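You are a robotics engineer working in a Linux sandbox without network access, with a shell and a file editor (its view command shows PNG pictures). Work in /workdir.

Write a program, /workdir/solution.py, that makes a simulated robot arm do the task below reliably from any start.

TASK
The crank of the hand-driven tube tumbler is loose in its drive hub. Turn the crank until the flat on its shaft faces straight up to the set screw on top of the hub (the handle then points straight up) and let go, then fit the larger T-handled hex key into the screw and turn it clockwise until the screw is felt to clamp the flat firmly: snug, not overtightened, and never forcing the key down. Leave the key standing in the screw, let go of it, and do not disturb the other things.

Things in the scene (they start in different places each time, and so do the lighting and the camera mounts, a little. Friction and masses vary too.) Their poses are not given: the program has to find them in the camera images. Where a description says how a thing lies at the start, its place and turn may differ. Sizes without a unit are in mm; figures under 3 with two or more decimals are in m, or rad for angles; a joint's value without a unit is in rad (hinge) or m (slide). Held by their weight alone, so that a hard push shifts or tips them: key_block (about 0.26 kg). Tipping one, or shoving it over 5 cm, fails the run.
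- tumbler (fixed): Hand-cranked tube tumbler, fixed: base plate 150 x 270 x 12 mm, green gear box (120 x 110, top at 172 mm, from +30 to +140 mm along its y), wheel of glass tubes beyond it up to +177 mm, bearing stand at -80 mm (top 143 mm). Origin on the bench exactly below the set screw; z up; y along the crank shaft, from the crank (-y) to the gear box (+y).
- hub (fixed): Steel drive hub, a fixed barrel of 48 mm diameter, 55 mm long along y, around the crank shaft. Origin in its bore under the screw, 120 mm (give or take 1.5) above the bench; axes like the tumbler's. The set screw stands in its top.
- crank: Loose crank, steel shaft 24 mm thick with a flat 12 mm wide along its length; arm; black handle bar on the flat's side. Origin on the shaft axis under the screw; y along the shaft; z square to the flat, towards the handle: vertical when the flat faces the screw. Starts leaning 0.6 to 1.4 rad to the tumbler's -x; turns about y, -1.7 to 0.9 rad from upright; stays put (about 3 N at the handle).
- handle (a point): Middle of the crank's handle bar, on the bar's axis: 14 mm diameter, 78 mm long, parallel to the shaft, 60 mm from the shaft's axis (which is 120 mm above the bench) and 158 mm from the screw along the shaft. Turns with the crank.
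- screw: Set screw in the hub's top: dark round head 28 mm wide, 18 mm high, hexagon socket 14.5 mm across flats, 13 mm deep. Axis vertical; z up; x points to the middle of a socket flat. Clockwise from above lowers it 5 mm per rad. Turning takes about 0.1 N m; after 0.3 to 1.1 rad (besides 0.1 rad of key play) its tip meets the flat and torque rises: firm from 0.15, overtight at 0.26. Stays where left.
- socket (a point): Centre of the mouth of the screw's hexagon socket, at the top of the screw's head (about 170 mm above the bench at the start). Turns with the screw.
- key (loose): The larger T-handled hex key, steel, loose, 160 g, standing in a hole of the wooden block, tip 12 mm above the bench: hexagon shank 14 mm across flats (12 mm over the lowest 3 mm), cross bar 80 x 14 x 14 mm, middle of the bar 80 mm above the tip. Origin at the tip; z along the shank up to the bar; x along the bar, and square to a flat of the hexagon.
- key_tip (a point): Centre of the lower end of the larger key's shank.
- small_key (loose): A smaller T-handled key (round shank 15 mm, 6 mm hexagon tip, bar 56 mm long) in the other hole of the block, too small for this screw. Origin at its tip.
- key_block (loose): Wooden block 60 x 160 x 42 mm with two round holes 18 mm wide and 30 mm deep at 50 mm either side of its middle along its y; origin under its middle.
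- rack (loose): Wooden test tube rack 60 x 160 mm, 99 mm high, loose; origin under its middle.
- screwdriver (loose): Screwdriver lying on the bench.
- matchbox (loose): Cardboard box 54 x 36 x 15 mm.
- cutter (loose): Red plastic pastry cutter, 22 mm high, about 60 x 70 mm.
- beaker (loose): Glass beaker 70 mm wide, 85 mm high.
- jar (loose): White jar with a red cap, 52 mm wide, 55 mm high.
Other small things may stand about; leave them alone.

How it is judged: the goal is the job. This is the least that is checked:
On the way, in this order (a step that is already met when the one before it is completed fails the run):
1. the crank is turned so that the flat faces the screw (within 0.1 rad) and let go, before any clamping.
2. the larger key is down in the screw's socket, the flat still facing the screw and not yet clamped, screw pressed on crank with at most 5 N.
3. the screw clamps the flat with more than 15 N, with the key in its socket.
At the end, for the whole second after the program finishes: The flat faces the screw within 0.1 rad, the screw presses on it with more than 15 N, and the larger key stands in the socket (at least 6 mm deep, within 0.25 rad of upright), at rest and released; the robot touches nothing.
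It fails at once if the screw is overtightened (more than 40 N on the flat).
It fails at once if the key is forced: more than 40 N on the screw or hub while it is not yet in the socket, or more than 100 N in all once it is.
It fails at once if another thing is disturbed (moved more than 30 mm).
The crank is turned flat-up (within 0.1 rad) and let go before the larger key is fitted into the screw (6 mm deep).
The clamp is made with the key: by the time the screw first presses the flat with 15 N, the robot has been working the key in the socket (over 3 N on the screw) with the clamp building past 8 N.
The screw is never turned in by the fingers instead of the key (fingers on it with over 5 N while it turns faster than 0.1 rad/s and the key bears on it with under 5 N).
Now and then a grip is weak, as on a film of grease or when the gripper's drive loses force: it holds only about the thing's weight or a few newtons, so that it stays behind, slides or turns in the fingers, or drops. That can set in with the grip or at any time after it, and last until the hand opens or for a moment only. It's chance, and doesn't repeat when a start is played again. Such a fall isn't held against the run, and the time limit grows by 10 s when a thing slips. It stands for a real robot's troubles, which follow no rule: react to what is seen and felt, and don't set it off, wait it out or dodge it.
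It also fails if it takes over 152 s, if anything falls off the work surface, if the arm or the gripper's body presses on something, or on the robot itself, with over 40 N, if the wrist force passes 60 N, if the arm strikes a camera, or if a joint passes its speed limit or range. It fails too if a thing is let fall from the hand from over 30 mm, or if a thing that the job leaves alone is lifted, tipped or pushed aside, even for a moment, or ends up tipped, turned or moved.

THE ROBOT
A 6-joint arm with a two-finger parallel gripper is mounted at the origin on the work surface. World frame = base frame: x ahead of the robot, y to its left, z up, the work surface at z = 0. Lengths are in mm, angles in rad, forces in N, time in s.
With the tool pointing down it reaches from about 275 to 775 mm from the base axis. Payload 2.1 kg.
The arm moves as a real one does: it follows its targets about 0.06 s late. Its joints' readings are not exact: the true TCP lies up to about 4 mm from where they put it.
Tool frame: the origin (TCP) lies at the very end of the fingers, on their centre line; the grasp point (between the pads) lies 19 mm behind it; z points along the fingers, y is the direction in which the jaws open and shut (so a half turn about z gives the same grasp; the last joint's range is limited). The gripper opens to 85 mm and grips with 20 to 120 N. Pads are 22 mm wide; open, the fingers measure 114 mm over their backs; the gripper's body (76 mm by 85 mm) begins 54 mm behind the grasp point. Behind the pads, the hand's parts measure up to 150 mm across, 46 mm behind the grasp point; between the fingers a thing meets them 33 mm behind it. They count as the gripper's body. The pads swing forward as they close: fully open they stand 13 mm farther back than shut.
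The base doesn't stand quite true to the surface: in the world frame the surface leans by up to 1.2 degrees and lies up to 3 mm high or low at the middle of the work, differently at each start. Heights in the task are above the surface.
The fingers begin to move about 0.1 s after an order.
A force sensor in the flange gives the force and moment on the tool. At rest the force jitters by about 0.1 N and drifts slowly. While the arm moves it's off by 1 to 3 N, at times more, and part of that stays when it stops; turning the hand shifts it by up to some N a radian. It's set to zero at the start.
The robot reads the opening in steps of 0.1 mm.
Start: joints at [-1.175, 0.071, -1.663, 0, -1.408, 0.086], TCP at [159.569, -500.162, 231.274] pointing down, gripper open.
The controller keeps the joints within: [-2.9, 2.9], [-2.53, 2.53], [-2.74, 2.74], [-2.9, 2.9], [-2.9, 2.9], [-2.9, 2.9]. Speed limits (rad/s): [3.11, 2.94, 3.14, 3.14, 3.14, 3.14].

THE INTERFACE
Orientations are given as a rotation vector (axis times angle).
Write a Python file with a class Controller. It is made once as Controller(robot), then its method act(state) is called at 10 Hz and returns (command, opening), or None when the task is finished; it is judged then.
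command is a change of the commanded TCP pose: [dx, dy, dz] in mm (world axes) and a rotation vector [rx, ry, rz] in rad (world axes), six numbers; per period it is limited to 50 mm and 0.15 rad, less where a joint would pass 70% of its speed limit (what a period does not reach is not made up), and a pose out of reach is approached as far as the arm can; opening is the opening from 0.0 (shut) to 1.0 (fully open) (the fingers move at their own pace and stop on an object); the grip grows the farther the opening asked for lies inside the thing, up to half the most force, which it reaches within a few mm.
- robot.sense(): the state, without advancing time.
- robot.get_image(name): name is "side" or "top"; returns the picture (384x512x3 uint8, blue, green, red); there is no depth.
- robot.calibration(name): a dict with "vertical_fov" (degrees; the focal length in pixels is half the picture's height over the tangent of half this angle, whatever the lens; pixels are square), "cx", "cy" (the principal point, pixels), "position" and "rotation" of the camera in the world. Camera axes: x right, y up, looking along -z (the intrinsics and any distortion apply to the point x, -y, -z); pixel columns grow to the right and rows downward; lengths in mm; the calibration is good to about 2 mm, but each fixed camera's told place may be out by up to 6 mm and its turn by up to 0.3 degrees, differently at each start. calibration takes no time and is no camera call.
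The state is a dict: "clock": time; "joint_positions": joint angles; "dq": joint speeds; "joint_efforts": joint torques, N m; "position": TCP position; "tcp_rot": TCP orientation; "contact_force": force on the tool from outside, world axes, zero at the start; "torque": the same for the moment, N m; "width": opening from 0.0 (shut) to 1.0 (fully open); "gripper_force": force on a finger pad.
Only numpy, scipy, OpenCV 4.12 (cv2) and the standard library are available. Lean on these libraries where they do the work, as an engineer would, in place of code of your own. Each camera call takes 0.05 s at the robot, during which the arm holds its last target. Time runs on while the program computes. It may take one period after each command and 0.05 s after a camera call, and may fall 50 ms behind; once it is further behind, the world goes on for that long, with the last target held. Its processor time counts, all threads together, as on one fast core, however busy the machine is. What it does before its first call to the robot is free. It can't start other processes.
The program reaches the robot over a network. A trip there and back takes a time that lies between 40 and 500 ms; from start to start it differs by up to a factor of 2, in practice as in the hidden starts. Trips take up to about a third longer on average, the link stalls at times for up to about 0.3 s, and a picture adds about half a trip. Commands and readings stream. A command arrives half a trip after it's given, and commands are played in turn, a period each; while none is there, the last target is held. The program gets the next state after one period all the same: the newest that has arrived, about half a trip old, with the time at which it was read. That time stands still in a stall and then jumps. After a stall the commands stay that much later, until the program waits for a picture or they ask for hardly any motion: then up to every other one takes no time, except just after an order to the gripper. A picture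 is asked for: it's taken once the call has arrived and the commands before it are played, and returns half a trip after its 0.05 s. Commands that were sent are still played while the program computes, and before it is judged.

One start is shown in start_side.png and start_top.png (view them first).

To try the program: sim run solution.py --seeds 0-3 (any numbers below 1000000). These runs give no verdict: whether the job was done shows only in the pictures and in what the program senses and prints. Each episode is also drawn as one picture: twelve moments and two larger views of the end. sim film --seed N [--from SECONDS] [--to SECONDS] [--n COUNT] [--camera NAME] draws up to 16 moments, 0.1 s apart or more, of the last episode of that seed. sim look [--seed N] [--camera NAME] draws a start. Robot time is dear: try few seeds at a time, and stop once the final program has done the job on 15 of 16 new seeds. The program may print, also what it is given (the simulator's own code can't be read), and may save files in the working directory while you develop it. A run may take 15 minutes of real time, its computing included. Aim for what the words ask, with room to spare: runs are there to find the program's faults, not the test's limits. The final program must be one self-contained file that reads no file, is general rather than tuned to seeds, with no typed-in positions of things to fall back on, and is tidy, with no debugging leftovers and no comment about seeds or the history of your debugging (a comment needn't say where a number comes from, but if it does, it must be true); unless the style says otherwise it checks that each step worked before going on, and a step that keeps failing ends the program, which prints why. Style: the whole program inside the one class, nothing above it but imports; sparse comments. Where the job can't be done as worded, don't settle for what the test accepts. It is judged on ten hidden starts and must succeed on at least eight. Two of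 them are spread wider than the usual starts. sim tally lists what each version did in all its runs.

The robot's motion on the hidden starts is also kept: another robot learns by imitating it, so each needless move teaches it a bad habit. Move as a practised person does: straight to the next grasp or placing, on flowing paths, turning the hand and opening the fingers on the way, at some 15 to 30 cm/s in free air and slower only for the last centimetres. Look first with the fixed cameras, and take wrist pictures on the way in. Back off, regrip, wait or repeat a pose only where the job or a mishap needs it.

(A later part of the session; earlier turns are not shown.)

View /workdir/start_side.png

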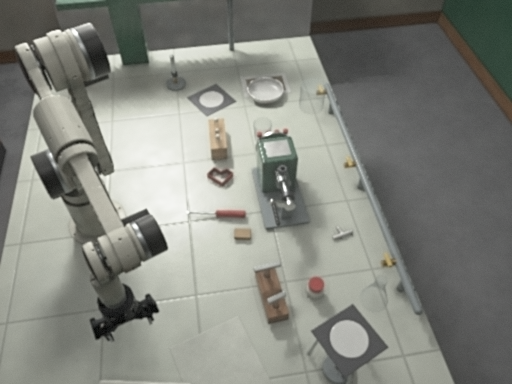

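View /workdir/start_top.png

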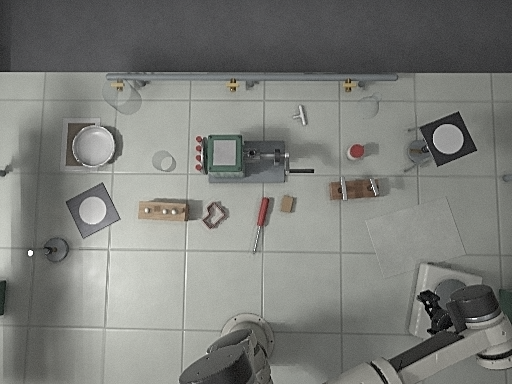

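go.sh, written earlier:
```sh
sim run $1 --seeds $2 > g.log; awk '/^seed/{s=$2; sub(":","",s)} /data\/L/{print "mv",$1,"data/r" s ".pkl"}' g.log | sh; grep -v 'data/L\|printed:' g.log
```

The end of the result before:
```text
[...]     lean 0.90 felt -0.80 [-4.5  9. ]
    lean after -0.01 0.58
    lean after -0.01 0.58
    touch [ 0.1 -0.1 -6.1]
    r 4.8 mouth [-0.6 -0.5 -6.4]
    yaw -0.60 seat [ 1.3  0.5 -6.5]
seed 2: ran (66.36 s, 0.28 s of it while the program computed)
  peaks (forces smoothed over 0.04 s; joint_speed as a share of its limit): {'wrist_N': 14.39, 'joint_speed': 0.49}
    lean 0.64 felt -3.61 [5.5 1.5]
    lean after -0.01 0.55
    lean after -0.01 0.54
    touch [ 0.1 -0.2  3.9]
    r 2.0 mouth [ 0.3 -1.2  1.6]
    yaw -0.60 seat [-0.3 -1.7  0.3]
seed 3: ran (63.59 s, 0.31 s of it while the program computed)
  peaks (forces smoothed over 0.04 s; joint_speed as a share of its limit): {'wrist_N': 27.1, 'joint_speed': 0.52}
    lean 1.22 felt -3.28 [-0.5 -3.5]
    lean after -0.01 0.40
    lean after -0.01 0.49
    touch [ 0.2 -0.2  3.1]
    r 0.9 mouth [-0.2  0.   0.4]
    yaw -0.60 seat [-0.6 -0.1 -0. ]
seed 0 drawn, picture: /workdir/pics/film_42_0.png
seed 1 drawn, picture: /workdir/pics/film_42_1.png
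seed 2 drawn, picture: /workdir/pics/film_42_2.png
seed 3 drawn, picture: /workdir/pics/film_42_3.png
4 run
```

```bash
cd /workdir; for i in 0 1 2 3; do python3 pl.py $i search centre align sink turn stop; done
```

View /workdir/pics/p0.png

View /workdir/pics/p1.png

View /workdir/pics/p2.png

View /workdir/pics/p3.png

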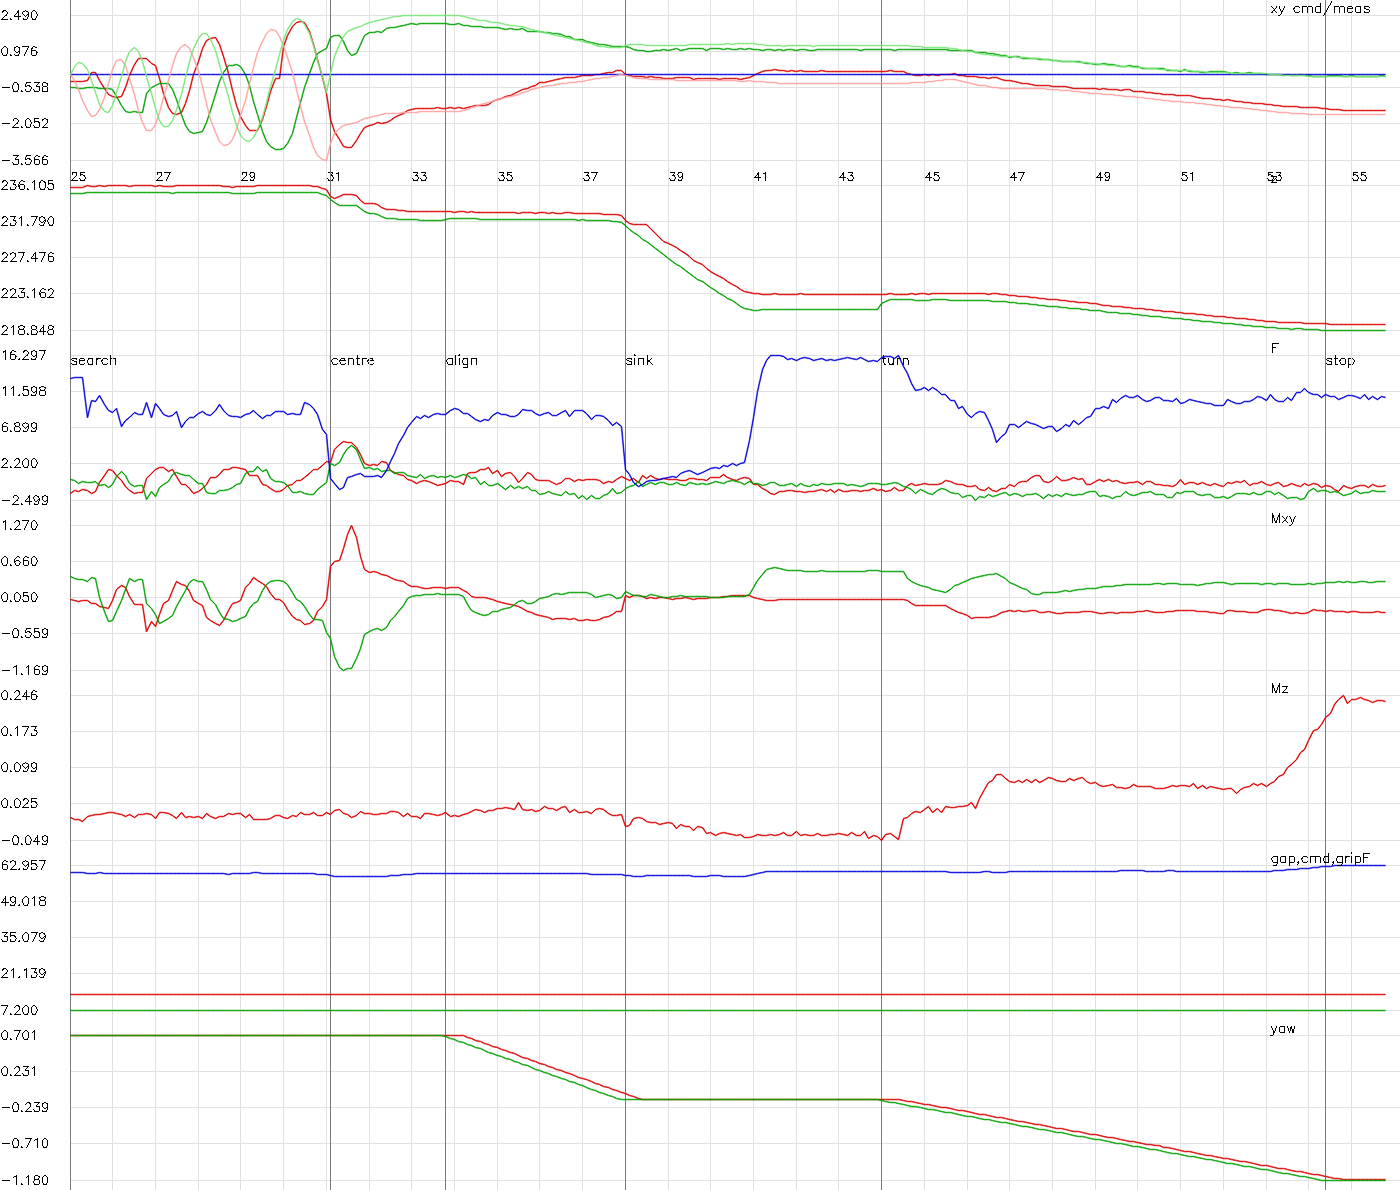

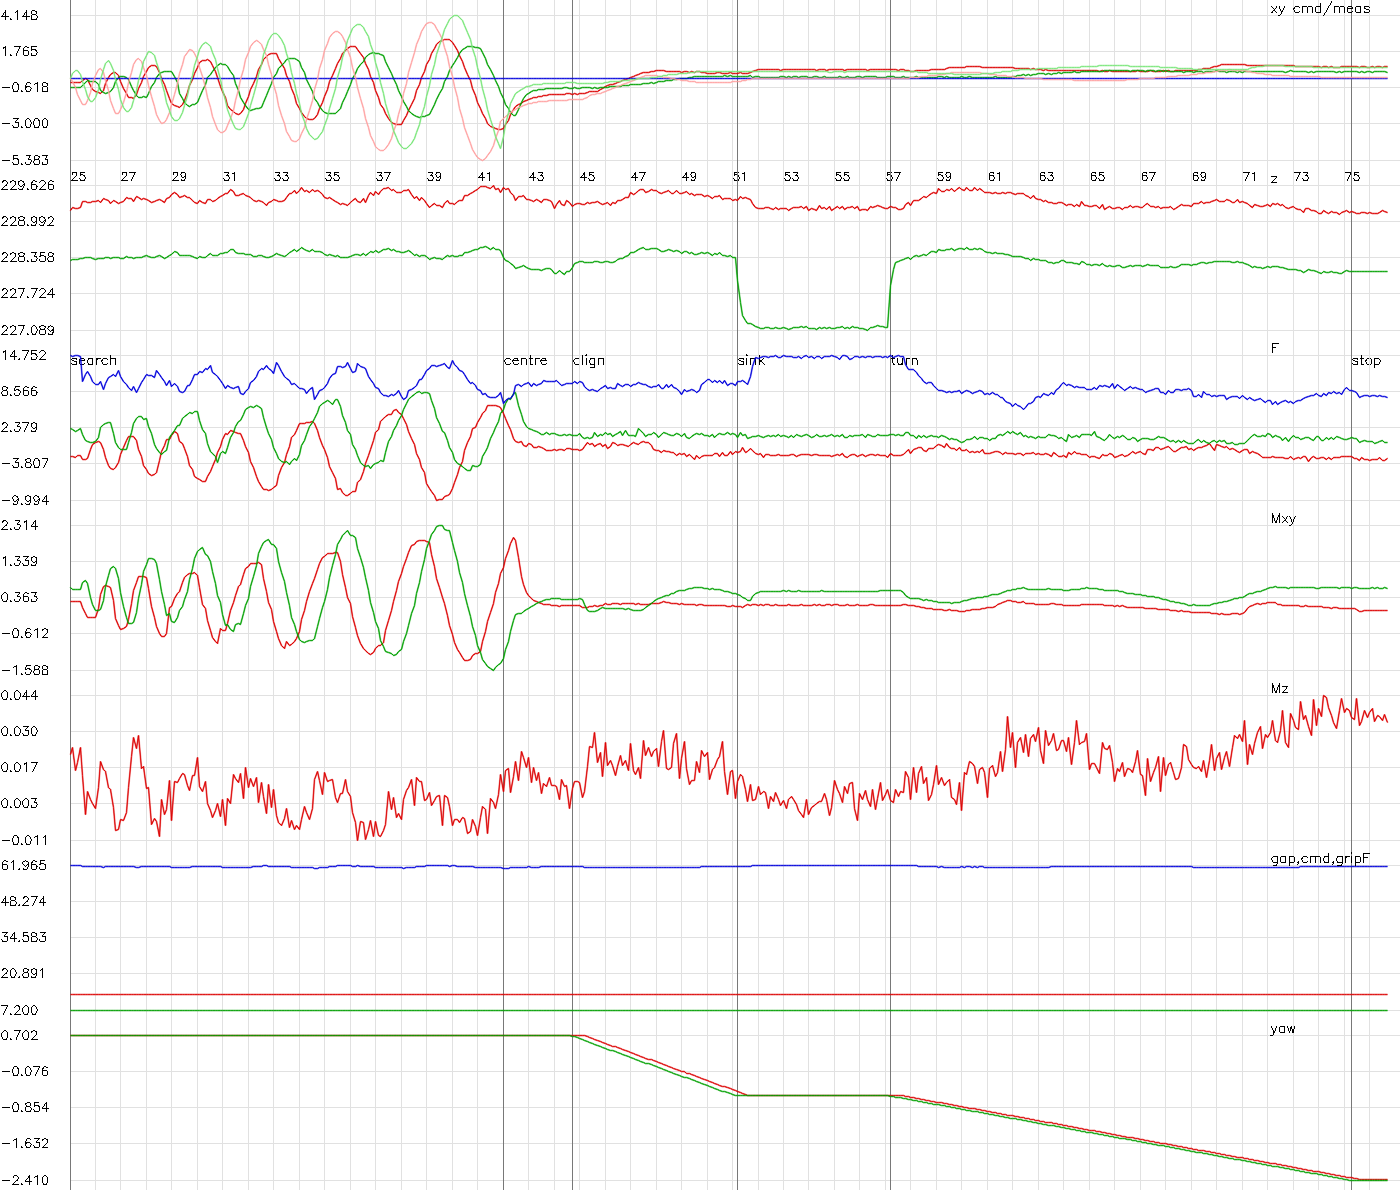

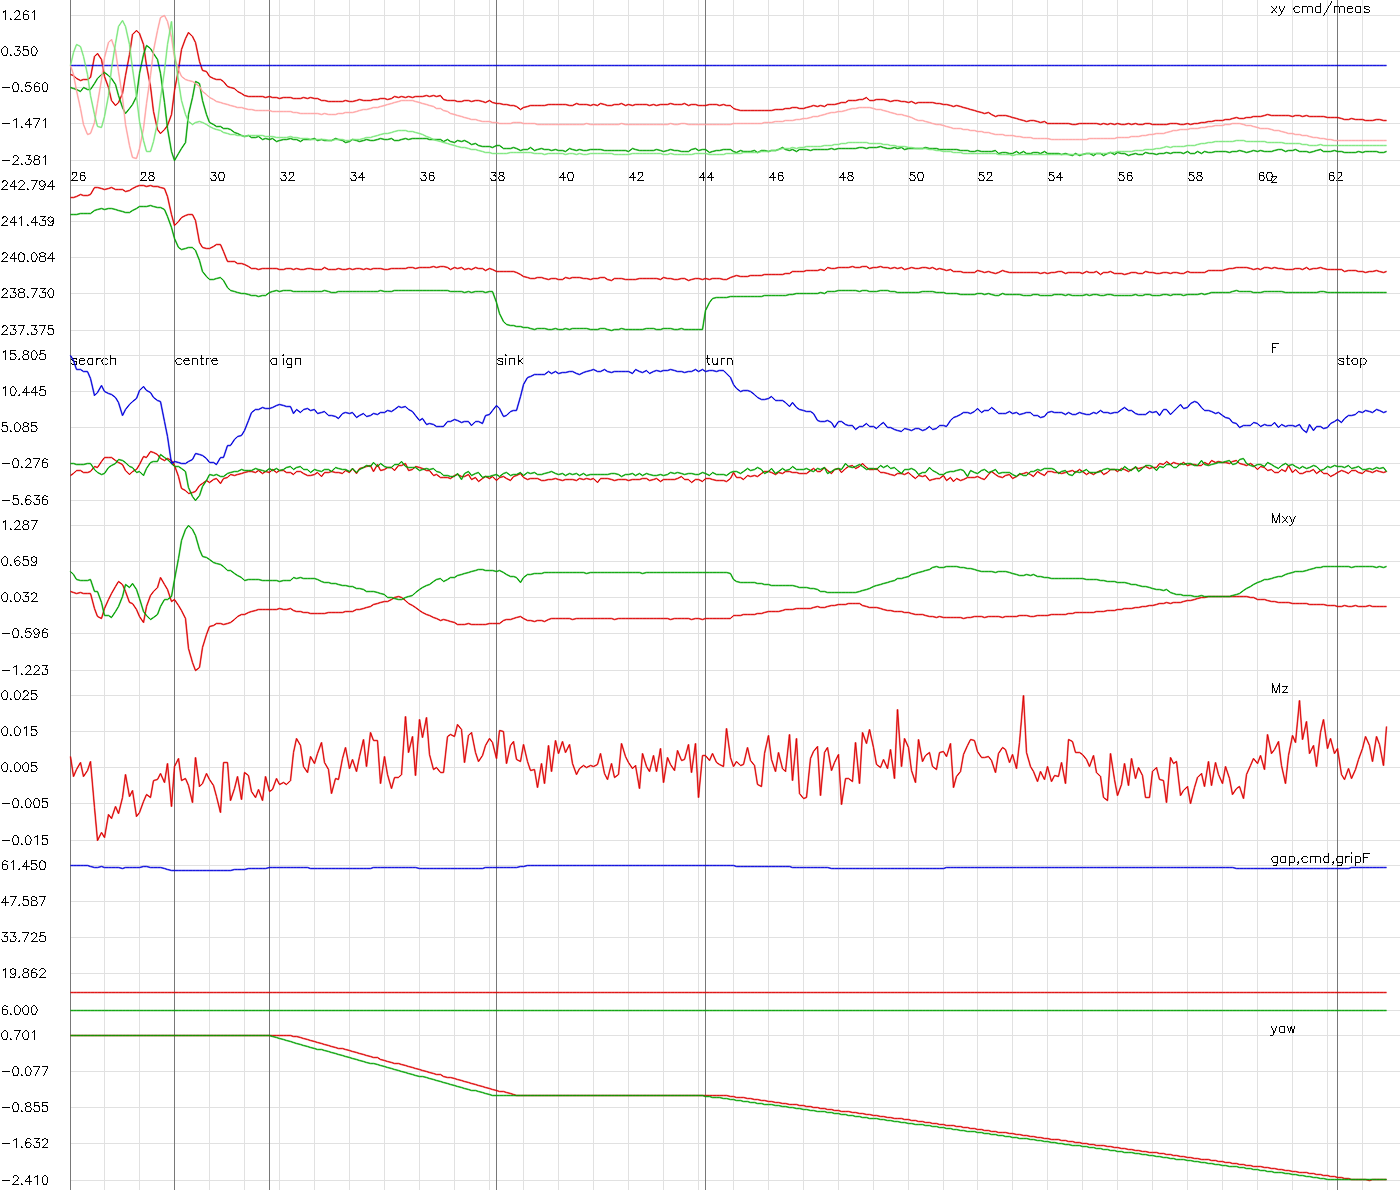

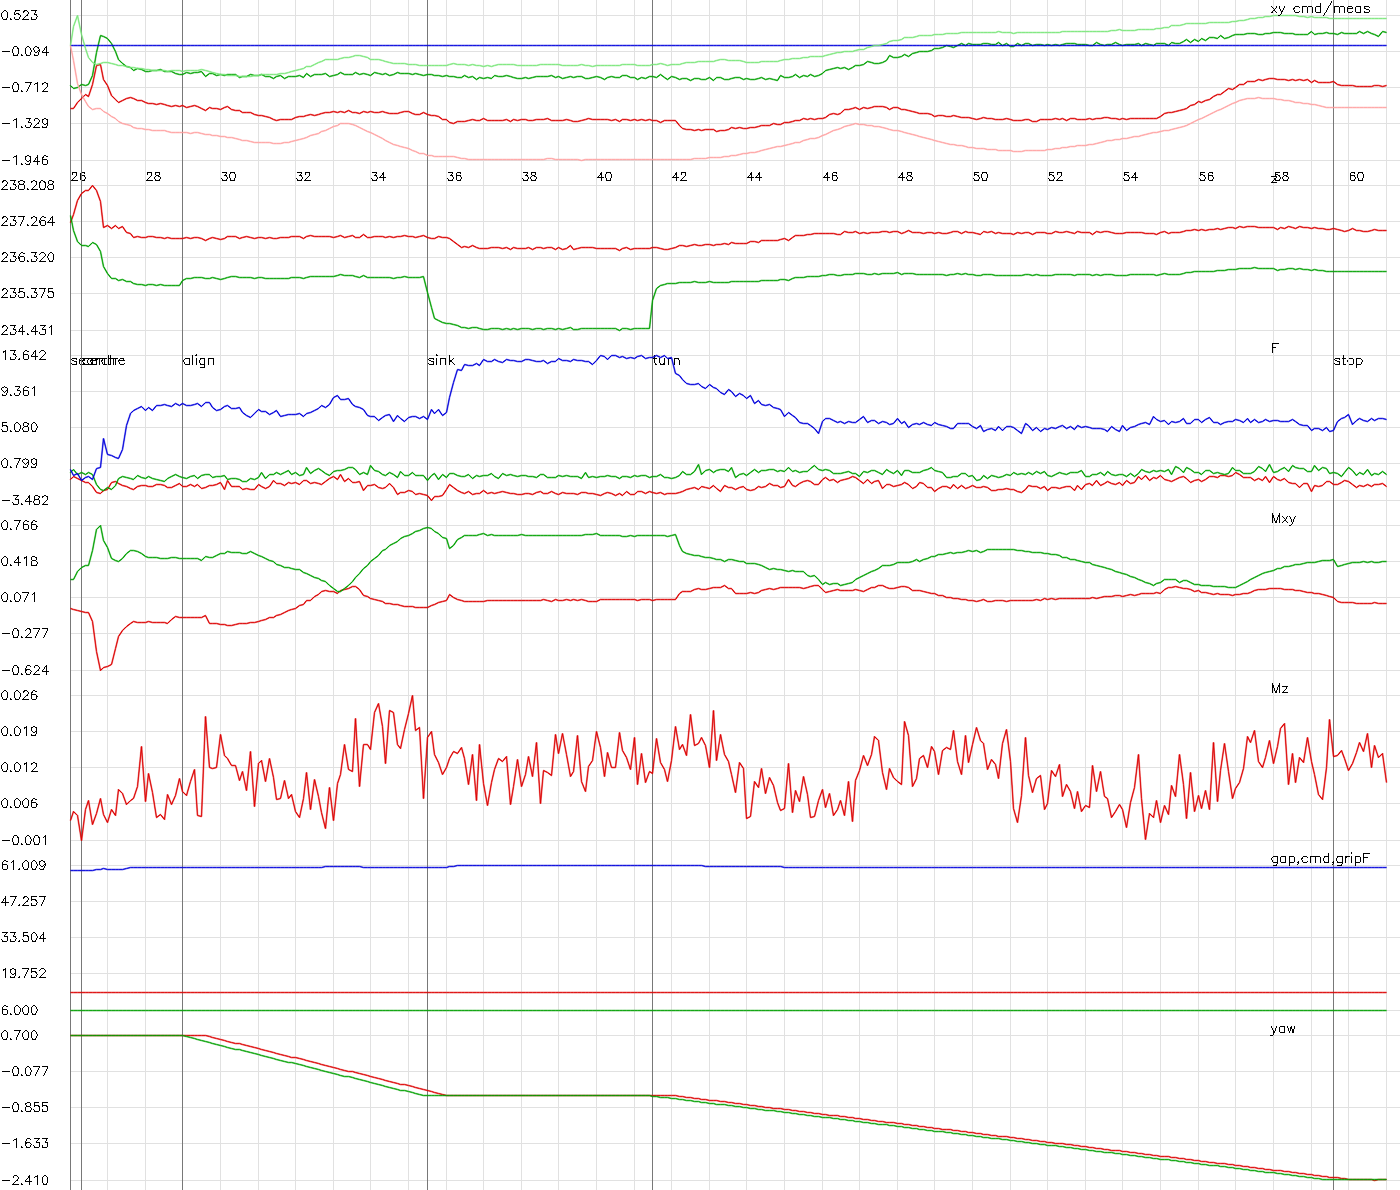

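```bash
cd /workdir; python3 - <<'E'
s=open('ctl.py').read()
s=s.replace('''        self.state = state
''','''        self.state = state
        self.at = state["position"] + self.swing(Rotation.from_rotvec(state["tcp_rot"]))
''').replace('self.state["position"]','self.at').replace("self.state['position']",'self.at')
s=s.replace("self.free = []","self.free = []\n        self.tilt = 0.0")
s=s.replace('''"xz", [np.pi, self.yaw])
        command = np.r_[target - self.target,''','''"xzx", [np.pi, self.yaw, self.tilt])
        command = np.r_[target - self.swing(attitude) - self.target + self.swing(self.attitude),''')
s=s.replace('''    def step(''','''    @staticmethod
    def swing(attitude):
        return attitude.apply([0, 0, 64]) + [0, 0, 64]

    def step(''')
s=s.replace("end_speed=50, free=True","end_speed=50, tilt=0.0").replace("            self.yaw = np.interp(t, times, yaws)\n","            self.yaw = np.interp(t, times, yaws)\n            self.tilt += np.clip(tilt - self.tilt, -0.005, 0.005) * (t > times[-1] / 3)\n").replace("0.7, start_speed=30)","0.7, start_speed=30, tilt=0.05)")
a=s.index("    def centre");b=s.index("    def let_go")
s=s[:a]+'''    def ease(self):
        return np.clip(0.04 * self.side_force(0.28), -0.3, 0.3)

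    def find_socket(self):
        self.tag='down'
        while self.wrench()[2] < 3:
            yield self.step([*self.target[:2], self.press(24)])
            if self.target[2]<self.mouth[2]-30: raise RuntimeError('no contact')
        print('touch',(self.at-self.mouth).round(1)) #D
        self.tag='search'
        self.middle, level = self.target[:2], self.at[2]
        self.phase = 0
        pushes=[]
        while True:
            radius = min(1.0 + 0.7 * self.phase / (2 * np.pi), 0.3+self.phase)
            self.phase += min(0.9 / radius, 0.6)
            yield self.step([*(self.middle + radius * self.rot(self.phase)[:, 0]), self.press(6)])
            pushes.append(np.linalg.norm(self.side_force(0.28)) - 0.3 * self.wrench()[2])
            if self.at[2] < level - 1.5 or len(pushes)>12 and np.median(pushes[-12:]) > 1:
                break
            if radius > 7: raise RuntimeError('not found')
        self.middle = self.at[:2] + self.side_force(0.28) / 3
        print('r %.1f mouth'%radius,(self.at-self.mouth).round(1)) #D

    def orbit(self, radius, force):
        self.phase += 0.7
        self.middle = self.middle + self.ease()
        return self.step([*(self.middle + radius * self.rot(self.phase)[:, 0]), self.press(force)])

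    def seat_key(self):
      for trial in range(4):
        self.tag='centre'
        for _ in range(20):
            yield self.orbit(1.8, 7)
        self.tag='align'
        level = self.at[2]
        start = self.yaw
        while self.at[2] > level - 1.5 and self.wrench()[5] < 0.06 and self.yaw > start - 1.3:
            self.yaw -= 0.015
            yield self.orbit(1.8, 6)
        print('turned %.2f'%(start-self.yaw),'Mz %.3f'%self.wrench()[5],'dz %.1f'%(self.at[2]-level))
        self.tag='back'
        for _ in range(40):
            if self.at[2] < level - 1.5:break
            self.yaw += 0.007
            yield self.orbit(1.8, 6)
        self.tag='sink'
        for _ in range(35):
            self.tilt=max(self.tilt-.005,0)
            self.yaw+=np.clip(.08*self.wrench()[5],-.01,.01)
            yield self.orbit(0, 20)
        print('yaw %.2f seat'%self.yaw,(self.at-self.mouth).round(1)) #D
        if trial==3:break
        self.tag='redo'
        z=self.target[2]
        for t in np.linspace(0,1,12):yield self.step([*self.target[:2],z+(level+1-z)*t])
        for _ in range(10):
            self.yaw+=.05;self.tilt+=.005
            yield self.step()
        for _ in range(6):yield self.step()

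    def tighten(self):
        self.tag='turn'
        start = self.yaw
        for _ in range(130):
            w=self.wrench();E=w[5]+.005*w[2]
            self.yaw = np.clip(self.hand_yaw()-(0.24-E)/1.3,self.yaw-.025,self.yaw)
            yield self.orbit(0, 5)
            if E>.23:break
        self.tag='stop'
        for _ in range(10):
            yield self.step()

'''+s[b:]
open('ctl.py','w').write(s)
E
python3 mk.py; sh go.sh dev.py 1-3;  for i in 1 2 3; do python3 pl.py $i search centre align back; done
```

View /workdir/pics/p1.png

View /workdir/pics/p2.png

View /workdir/pics/p3.png

```text
seed 1: ran (32.0 s, 0.33 s of it while the program computed)
  peaks (forces smoothed over 0.04 s; joint_speed as a share of its limit): {'wrist_N': 22.14, 'joint_speed': 0.47}
    lean 0.90 felt -0.81 [-4.5  9. ]
    lean after -0.01 0.57
    lean after -0.01 0.58
    Stopped: no contact
seed 2: ran (84.29 s, 0.42 s of it while the program computed)
  peaks (forces smoothed over 0.04 s; joint_speed as a share of its limit): {'wrist_N': 14.64, 'joint_speed': 0.49}
    lean 0.64 felt -3.71 [5.5 1.5]
    lean after -0.01 0.54
    lean after -0.01 0.53
    touch [ 0.2 -0.2  3.5]
    r 2.7 mouth [1.2 0.2 2.1]
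    turned 0.54 Mz 0.007 dz -1.7
    yaw 0.13 seat [-0.8 -2.6 -8.1]
    turned 0.51 Mz 0.005 dz -1.6
    yaw 0.10 seat [-0.7 -2.5 -8.1]
    turned 0.53 Mz 0.022 dz -1.8
    yaw 0.06 seat [-0.7 -2.4 -8.4]
    turned 0.53 Mz 0.012 dz -1.6
    yaw 0.04 seat [-0.8 -2.6 -8.3]
seed 3: ran (79.99 s, 0.38 s of it while the program computed)
  peaks (forces smoothed over 0.04 s; joint_speed as a share of its limit): {'wrist_N': 27.19, 'joint_speed': 0.52}
    lean 1.22 felt -3.22 [-0.5 -3.5]
    lean after -0.01 0.40
    lean after -0.01 0.47
    touch [ 0.2 -0.2  3. ]
    r 1.7 mouth [-1.5 -0.3  1.3]
    turned 0.57 Mz 0.002 dz -2.0
    yaw 0.05 seat [-1.3 -0.8 -9.5]
    turned 0.57 Mz 0.001 dz -1.8
    yaw -0.02 seat [-1.4 -0.4 -9.5]
    turned 0.50 Mz 0.028 dz -1.6
    yaw -0.01 seat [-1.4 -0.4 -9.2]
    turned 0.54 Mz 0.018 dz -1.7
    yaw -0.05 seat [-1.5 -0.5 -9.5]
seed 1 drawn, picture: /workdir/pics/film_45_1.png
seed 2 drawn, picture: /workdir/pics/film_45_2.png
seed 3 drawn, picture: /workdir/pics/film_45_3.png
3 run
Traceback (most recent call last):
  File "/workdir/pl.py", line 21, in <module>
    if __name__=='__main__':cv2.imwrite(f'pics/p{sys.argv[1]}.png',plot(sys.argv[1],sys.argv[2:]))
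                                                                   ~~~~^^^^^^^^^^^^^^^^^^^^^^^^^^
  File "/workdir/pl.py", line 6, in plot
    x=R.from_rotvec(g('tcp_rot')).apply([1,0,0]);p0=g('cmd')[0]
      ~~~~~~~~~~~~~^^^^^^^^^^^^^^
  File "scipy/spatial/transform/_rotation.pyx", line 1280, in scipy.spatial.transform._rotation.Rotation.from_rotvec
ValueError: Expected `rot_vec` to have shape (3,) or (N, 3), got (0,)
```

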